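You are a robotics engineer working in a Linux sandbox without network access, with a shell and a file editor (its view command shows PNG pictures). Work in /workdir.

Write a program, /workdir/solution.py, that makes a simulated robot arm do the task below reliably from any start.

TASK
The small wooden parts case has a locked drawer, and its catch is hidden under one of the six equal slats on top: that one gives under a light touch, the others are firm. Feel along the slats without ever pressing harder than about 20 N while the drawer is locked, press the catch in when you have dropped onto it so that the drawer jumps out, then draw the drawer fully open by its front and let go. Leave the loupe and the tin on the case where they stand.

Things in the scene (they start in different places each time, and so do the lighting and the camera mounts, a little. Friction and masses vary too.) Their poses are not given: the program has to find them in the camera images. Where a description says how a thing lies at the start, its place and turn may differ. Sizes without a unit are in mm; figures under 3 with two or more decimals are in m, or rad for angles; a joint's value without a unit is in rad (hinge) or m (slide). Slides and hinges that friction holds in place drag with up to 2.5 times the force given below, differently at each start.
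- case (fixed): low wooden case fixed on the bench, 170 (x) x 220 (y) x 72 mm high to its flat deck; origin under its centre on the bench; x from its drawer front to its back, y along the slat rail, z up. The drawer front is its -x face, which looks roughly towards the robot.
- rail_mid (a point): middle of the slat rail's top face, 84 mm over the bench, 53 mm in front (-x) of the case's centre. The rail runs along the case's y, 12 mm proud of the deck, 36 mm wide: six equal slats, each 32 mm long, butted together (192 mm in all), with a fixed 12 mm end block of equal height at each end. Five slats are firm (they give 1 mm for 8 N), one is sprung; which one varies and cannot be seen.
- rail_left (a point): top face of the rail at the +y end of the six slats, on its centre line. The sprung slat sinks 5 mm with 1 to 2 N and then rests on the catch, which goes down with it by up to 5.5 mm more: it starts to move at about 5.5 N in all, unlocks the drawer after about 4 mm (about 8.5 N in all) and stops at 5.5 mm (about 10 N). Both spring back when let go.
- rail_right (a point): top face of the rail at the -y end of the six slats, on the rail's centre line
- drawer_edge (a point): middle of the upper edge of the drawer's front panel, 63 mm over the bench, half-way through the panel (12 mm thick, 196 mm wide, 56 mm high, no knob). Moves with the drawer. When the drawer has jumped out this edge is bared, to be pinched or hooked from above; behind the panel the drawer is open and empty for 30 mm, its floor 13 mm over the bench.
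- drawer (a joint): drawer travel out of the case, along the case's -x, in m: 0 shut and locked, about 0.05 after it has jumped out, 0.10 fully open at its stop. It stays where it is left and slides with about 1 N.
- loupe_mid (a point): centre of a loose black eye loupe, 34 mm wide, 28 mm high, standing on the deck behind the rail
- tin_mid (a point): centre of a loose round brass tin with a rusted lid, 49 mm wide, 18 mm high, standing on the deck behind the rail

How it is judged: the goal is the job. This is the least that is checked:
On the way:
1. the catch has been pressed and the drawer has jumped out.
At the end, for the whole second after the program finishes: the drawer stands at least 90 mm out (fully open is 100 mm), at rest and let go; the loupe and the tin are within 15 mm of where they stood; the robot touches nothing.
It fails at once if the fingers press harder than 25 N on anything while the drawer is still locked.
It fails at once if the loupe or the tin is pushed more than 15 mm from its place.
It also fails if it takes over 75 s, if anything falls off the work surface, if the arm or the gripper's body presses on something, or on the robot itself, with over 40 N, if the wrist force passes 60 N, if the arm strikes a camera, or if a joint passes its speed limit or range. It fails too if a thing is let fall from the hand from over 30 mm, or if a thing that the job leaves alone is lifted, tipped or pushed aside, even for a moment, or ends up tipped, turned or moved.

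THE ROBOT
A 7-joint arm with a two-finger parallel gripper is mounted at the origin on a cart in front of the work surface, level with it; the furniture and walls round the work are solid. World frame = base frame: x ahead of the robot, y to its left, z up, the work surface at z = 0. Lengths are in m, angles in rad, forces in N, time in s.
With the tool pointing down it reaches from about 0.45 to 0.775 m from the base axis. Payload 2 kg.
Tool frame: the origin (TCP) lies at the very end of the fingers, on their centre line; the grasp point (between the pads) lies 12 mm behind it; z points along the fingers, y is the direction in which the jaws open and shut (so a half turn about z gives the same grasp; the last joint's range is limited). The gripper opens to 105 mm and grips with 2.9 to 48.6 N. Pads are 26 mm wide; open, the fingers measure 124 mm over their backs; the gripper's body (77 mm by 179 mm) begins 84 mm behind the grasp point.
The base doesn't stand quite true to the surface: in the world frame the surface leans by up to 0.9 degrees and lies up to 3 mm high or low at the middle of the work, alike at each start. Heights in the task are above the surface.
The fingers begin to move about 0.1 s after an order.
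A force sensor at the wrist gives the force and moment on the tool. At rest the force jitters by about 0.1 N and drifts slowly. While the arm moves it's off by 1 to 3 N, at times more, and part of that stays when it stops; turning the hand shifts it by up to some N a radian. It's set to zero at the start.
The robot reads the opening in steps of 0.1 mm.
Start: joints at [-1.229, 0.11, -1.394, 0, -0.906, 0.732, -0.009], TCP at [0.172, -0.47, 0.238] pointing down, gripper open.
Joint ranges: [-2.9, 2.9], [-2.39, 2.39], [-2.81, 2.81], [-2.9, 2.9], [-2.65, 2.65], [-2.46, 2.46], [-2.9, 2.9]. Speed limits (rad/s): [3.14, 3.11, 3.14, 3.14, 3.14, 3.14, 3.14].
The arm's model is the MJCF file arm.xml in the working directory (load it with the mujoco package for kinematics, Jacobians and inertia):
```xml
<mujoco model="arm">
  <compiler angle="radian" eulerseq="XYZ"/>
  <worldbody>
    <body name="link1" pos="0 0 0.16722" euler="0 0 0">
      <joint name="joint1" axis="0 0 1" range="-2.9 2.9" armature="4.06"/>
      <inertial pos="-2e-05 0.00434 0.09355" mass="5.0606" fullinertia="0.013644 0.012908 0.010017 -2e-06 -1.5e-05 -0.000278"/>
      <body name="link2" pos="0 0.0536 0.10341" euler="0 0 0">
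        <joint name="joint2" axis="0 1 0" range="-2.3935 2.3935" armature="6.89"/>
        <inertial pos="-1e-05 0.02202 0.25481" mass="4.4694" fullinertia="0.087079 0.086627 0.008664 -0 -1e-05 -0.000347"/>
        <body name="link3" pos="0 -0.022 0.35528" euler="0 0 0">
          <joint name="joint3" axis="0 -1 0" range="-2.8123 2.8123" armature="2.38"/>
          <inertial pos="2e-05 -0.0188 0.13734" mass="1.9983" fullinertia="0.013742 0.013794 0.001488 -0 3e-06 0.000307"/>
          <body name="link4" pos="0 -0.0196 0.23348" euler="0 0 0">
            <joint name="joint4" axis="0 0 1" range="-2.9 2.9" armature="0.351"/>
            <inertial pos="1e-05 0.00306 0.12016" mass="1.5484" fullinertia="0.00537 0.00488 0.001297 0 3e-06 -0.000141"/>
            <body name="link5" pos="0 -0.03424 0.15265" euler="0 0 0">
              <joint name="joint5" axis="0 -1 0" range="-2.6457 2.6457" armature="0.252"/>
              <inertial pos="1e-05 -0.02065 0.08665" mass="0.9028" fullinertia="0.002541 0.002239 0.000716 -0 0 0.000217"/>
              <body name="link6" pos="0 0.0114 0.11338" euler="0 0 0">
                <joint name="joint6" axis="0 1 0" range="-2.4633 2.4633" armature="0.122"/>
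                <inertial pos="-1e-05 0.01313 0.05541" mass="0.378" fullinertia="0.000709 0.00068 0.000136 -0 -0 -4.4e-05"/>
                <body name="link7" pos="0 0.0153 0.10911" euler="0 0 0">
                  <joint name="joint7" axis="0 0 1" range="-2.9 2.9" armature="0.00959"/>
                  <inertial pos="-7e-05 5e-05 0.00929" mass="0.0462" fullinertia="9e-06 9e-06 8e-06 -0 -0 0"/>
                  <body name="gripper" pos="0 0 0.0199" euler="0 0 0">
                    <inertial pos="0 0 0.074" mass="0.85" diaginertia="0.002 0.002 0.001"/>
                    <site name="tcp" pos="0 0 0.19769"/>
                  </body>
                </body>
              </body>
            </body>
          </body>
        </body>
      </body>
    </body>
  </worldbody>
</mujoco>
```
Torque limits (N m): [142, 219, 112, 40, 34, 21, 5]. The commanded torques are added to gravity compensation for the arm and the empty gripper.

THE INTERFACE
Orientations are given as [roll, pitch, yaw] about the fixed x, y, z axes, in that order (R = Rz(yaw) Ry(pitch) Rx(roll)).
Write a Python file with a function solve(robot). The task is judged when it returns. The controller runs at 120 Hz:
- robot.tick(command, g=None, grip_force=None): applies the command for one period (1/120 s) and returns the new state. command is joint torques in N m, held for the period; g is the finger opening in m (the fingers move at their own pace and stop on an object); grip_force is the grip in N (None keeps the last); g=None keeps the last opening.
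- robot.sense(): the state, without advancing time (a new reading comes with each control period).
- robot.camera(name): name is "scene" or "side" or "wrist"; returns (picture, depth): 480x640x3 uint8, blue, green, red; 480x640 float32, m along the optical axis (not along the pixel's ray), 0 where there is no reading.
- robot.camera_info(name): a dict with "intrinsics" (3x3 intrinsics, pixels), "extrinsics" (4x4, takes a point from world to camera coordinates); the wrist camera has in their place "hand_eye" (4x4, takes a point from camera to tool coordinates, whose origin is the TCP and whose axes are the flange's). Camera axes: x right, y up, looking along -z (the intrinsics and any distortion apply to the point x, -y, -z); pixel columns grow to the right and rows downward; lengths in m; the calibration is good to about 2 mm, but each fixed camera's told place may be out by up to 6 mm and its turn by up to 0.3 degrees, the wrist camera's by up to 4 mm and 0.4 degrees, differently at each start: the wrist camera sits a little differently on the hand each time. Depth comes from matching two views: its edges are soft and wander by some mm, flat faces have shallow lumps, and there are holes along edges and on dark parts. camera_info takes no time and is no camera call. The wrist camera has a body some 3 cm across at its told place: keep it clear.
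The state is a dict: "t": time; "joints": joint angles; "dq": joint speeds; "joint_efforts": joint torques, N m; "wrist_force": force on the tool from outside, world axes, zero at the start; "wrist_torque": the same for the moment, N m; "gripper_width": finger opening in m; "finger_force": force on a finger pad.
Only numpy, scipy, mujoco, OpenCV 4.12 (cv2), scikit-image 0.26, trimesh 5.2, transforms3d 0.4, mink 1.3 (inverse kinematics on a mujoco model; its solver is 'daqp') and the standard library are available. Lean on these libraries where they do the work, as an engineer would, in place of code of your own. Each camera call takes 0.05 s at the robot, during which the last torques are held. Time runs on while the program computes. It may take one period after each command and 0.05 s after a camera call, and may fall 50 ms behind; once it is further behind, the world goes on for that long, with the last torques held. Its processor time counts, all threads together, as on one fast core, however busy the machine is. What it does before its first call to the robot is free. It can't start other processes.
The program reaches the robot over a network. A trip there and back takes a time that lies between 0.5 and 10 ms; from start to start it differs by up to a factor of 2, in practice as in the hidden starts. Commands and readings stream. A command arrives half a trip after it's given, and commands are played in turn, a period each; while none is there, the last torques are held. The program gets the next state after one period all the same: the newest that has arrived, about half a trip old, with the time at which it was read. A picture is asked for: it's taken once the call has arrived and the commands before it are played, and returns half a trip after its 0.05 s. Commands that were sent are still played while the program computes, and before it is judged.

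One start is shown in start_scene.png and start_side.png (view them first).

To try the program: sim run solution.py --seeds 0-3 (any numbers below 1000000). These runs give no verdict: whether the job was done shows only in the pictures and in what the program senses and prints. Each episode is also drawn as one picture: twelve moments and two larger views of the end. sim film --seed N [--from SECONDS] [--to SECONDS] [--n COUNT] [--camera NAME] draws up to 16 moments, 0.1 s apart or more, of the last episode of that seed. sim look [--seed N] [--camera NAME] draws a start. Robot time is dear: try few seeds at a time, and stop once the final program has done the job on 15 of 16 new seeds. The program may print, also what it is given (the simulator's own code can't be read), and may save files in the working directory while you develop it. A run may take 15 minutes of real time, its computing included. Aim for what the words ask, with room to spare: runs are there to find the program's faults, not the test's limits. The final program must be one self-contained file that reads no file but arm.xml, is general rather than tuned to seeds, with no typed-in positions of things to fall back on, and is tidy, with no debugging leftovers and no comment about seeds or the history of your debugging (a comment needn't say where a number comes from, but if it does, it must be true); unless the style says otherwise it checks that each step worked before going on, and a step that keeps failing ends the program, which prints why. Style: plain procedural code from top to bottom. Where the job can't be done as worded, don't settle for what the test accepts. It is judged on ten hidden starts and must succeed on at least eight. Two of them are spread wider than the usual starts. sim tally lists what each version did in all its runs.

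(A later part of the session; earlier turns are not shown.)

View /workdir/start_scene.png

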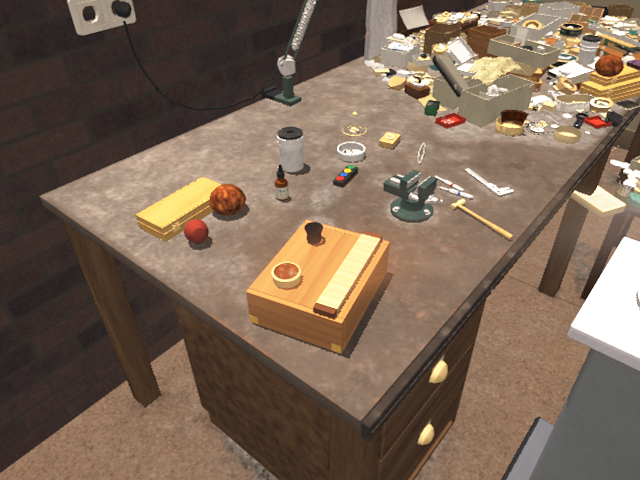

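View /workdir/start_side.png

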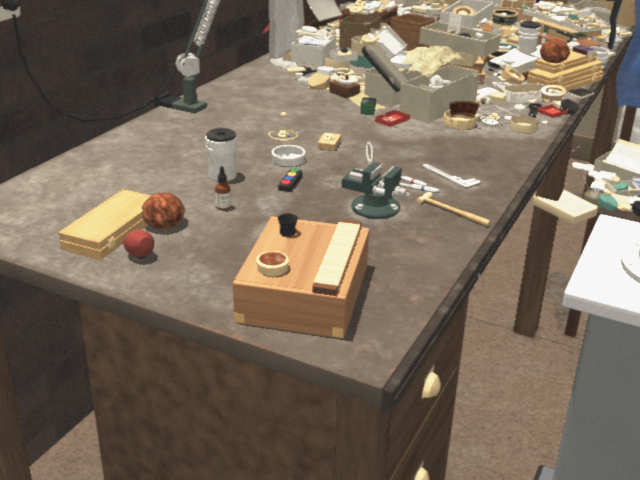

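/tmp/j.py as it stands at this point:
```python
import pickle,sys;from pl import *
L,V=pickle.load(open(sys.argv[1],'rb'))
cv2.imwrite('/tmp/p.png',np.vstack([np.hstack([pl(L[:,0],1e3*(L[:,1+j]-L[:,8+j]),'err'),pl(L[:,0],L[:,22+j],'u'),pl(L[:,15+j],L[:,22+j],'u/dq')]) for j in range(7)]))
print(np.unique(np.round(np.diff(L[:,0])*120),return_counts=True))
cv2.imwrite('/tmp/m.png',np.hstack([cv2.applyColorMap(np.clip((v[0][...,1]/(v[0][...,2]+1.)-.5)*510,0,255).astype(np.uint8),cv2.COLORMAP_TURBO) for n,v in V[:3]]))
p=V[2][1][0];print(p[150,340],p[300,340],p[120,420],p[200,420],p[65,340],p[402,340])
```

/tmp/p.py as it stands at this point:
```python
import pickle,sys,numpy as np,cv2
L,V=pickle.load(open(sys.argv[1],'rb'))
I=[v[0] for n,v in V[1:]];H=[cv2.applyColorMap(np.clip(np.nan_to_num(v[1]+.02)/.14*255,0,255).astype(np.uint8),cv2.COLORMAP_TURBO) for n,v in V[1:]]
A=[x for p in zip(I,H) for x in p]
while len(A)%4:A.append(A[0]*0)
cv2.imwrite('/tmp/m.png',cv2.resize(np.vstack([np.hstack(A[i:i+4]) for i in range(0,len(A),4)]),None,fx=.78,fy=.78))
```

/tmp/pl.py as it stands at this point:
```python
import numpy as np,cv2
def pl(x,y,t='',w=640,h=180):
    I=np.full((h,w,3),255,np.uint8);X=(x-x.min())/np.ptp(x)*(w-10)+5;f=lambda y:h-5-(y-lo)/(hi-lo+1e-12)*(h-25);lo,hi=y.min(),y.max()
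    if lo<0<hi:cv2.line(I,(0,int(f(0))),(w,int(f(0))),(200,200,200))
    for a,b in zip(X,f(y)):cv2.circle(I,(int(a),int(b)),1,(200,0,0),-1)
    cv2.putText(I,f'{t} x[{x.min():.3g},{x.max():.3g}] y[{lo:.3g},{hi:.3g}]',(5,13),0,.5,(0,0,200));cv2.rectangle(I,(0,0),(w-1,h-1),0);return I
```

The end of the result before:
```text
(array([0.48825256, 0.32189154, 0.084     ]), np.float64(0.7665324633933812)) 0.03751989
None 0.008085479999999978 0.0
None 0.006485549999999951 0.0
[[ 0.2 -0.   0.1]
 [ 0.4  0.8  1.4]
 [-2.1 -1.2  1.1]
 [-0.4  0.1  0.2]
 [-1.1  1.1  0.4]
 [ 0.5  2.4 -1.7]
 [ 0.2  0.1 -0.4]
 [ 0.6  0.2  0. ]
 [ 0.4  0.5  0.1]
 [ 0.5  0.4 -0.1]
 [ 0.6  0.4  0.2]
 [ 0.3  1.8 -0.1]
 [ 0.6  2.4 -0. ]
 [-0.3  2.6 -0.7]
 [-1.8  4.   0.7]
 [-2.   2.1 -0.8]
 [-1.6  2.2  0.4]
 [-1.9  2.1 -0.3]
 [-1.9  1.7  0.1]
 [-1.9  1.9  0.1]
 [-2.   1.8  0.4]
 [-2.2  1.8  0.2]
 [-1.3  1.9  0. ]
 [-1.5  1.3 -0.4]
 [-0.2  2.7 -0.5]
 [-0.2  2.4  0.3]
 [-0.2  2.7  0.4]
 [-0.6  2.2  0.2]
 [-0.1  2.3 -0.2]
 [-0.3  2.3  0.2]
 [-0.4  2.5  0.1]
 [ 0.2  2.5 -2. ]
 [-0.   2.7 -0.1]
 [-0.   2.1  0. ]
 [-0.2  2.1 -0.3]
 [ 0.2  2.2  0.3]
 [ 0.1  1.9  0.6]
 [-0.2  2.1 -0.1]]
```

```bash
cd /workdir; cat solution.py logtail.py > exp.py; sim run exp.py --seeds 1; python /tmp/j.py data/log_634573.pkl;  python /tmp/p.py data/log_634573.pkl
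```

```text
seed 1: ran (33.31 s)
  peaks (forces smoothed over 0.04 s; joint_speed as a share of its limit): {'wrist_N': 11.6, 'joint_speed': 0.74}
  printed:
       spot_rail (array([0.4881, 0.3218, 0.084 ]), np.float64(0.7720655800321845))
       measure_rail (array([0.4888, 0.312 , 0.0828]), np.float64(0.7779478651275614))
       measure_rail (array([0.4903, 0.3163, 0.0829]), np.float64(0.7779478651275614))
       touch_slat 0.08068268958808586
       touch_slat 0.07637502338544455
    slat 2 gives by 4.3 mm
       touch_slat 0.07307410279549834
    the drawer stands 49 mm out
    the drawer stands 100 mm out
    done: the drawer is open and let go
    data/log_634573.pkl
seed 1 drawn, picture: /workdir/pics/film_4_1.png
1 run
(array([1., 7., 8.]), array([3802,    3,    2]))
[ 76  98 132] [56 68 86] [ 75  94 113] [ 77  94 114] [ 81 105 136] [ 85 103 121]
```

```bash
cd /workdir; cat > /tmp/c.py <<'E'
import pickle,sys,mujoco;from pl import *
L,V=pickle.load(open(sys.argv[1],'rb'))
m=mujoco.MjModel.from_xml_path('arm.xml');d=mujoco.MjData(m)
def fk(q): d.qpos[:]=q;mujoco.mj_kinematics(m,d);return d.site_xpos[0].copy()
L=L[(L[:,0]>float(sys.argv[2]))&(L[:,0]<float(sys.argv[3]))]
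P=np.array([fk(q) for q in L[:,8:15]]);D=np.array([fk(q) for q in L[:,1:8]]);t=L[:,0]
S=[(np.minimum(P[:,2],.11),'z')]+[(1e3*(P-D)[:,i],'err'+'xyz'[i]) for i in range(3)]+[(L[:,29+i],'F'+'xyz'[i]) for i in range(3)]+[(L[:,32],'w')]
cv2.imwrite('/tmp/c.png',np.vstack([pl(t,y,n,1900,160) for y,n in S]))
E
python /tmp/c.py data/log_634573.pkl 8 34
```

View /workdir/pics/film_4_1.png

View /tmp/m.png

View /tmp/c.png

View /tmp/p.png

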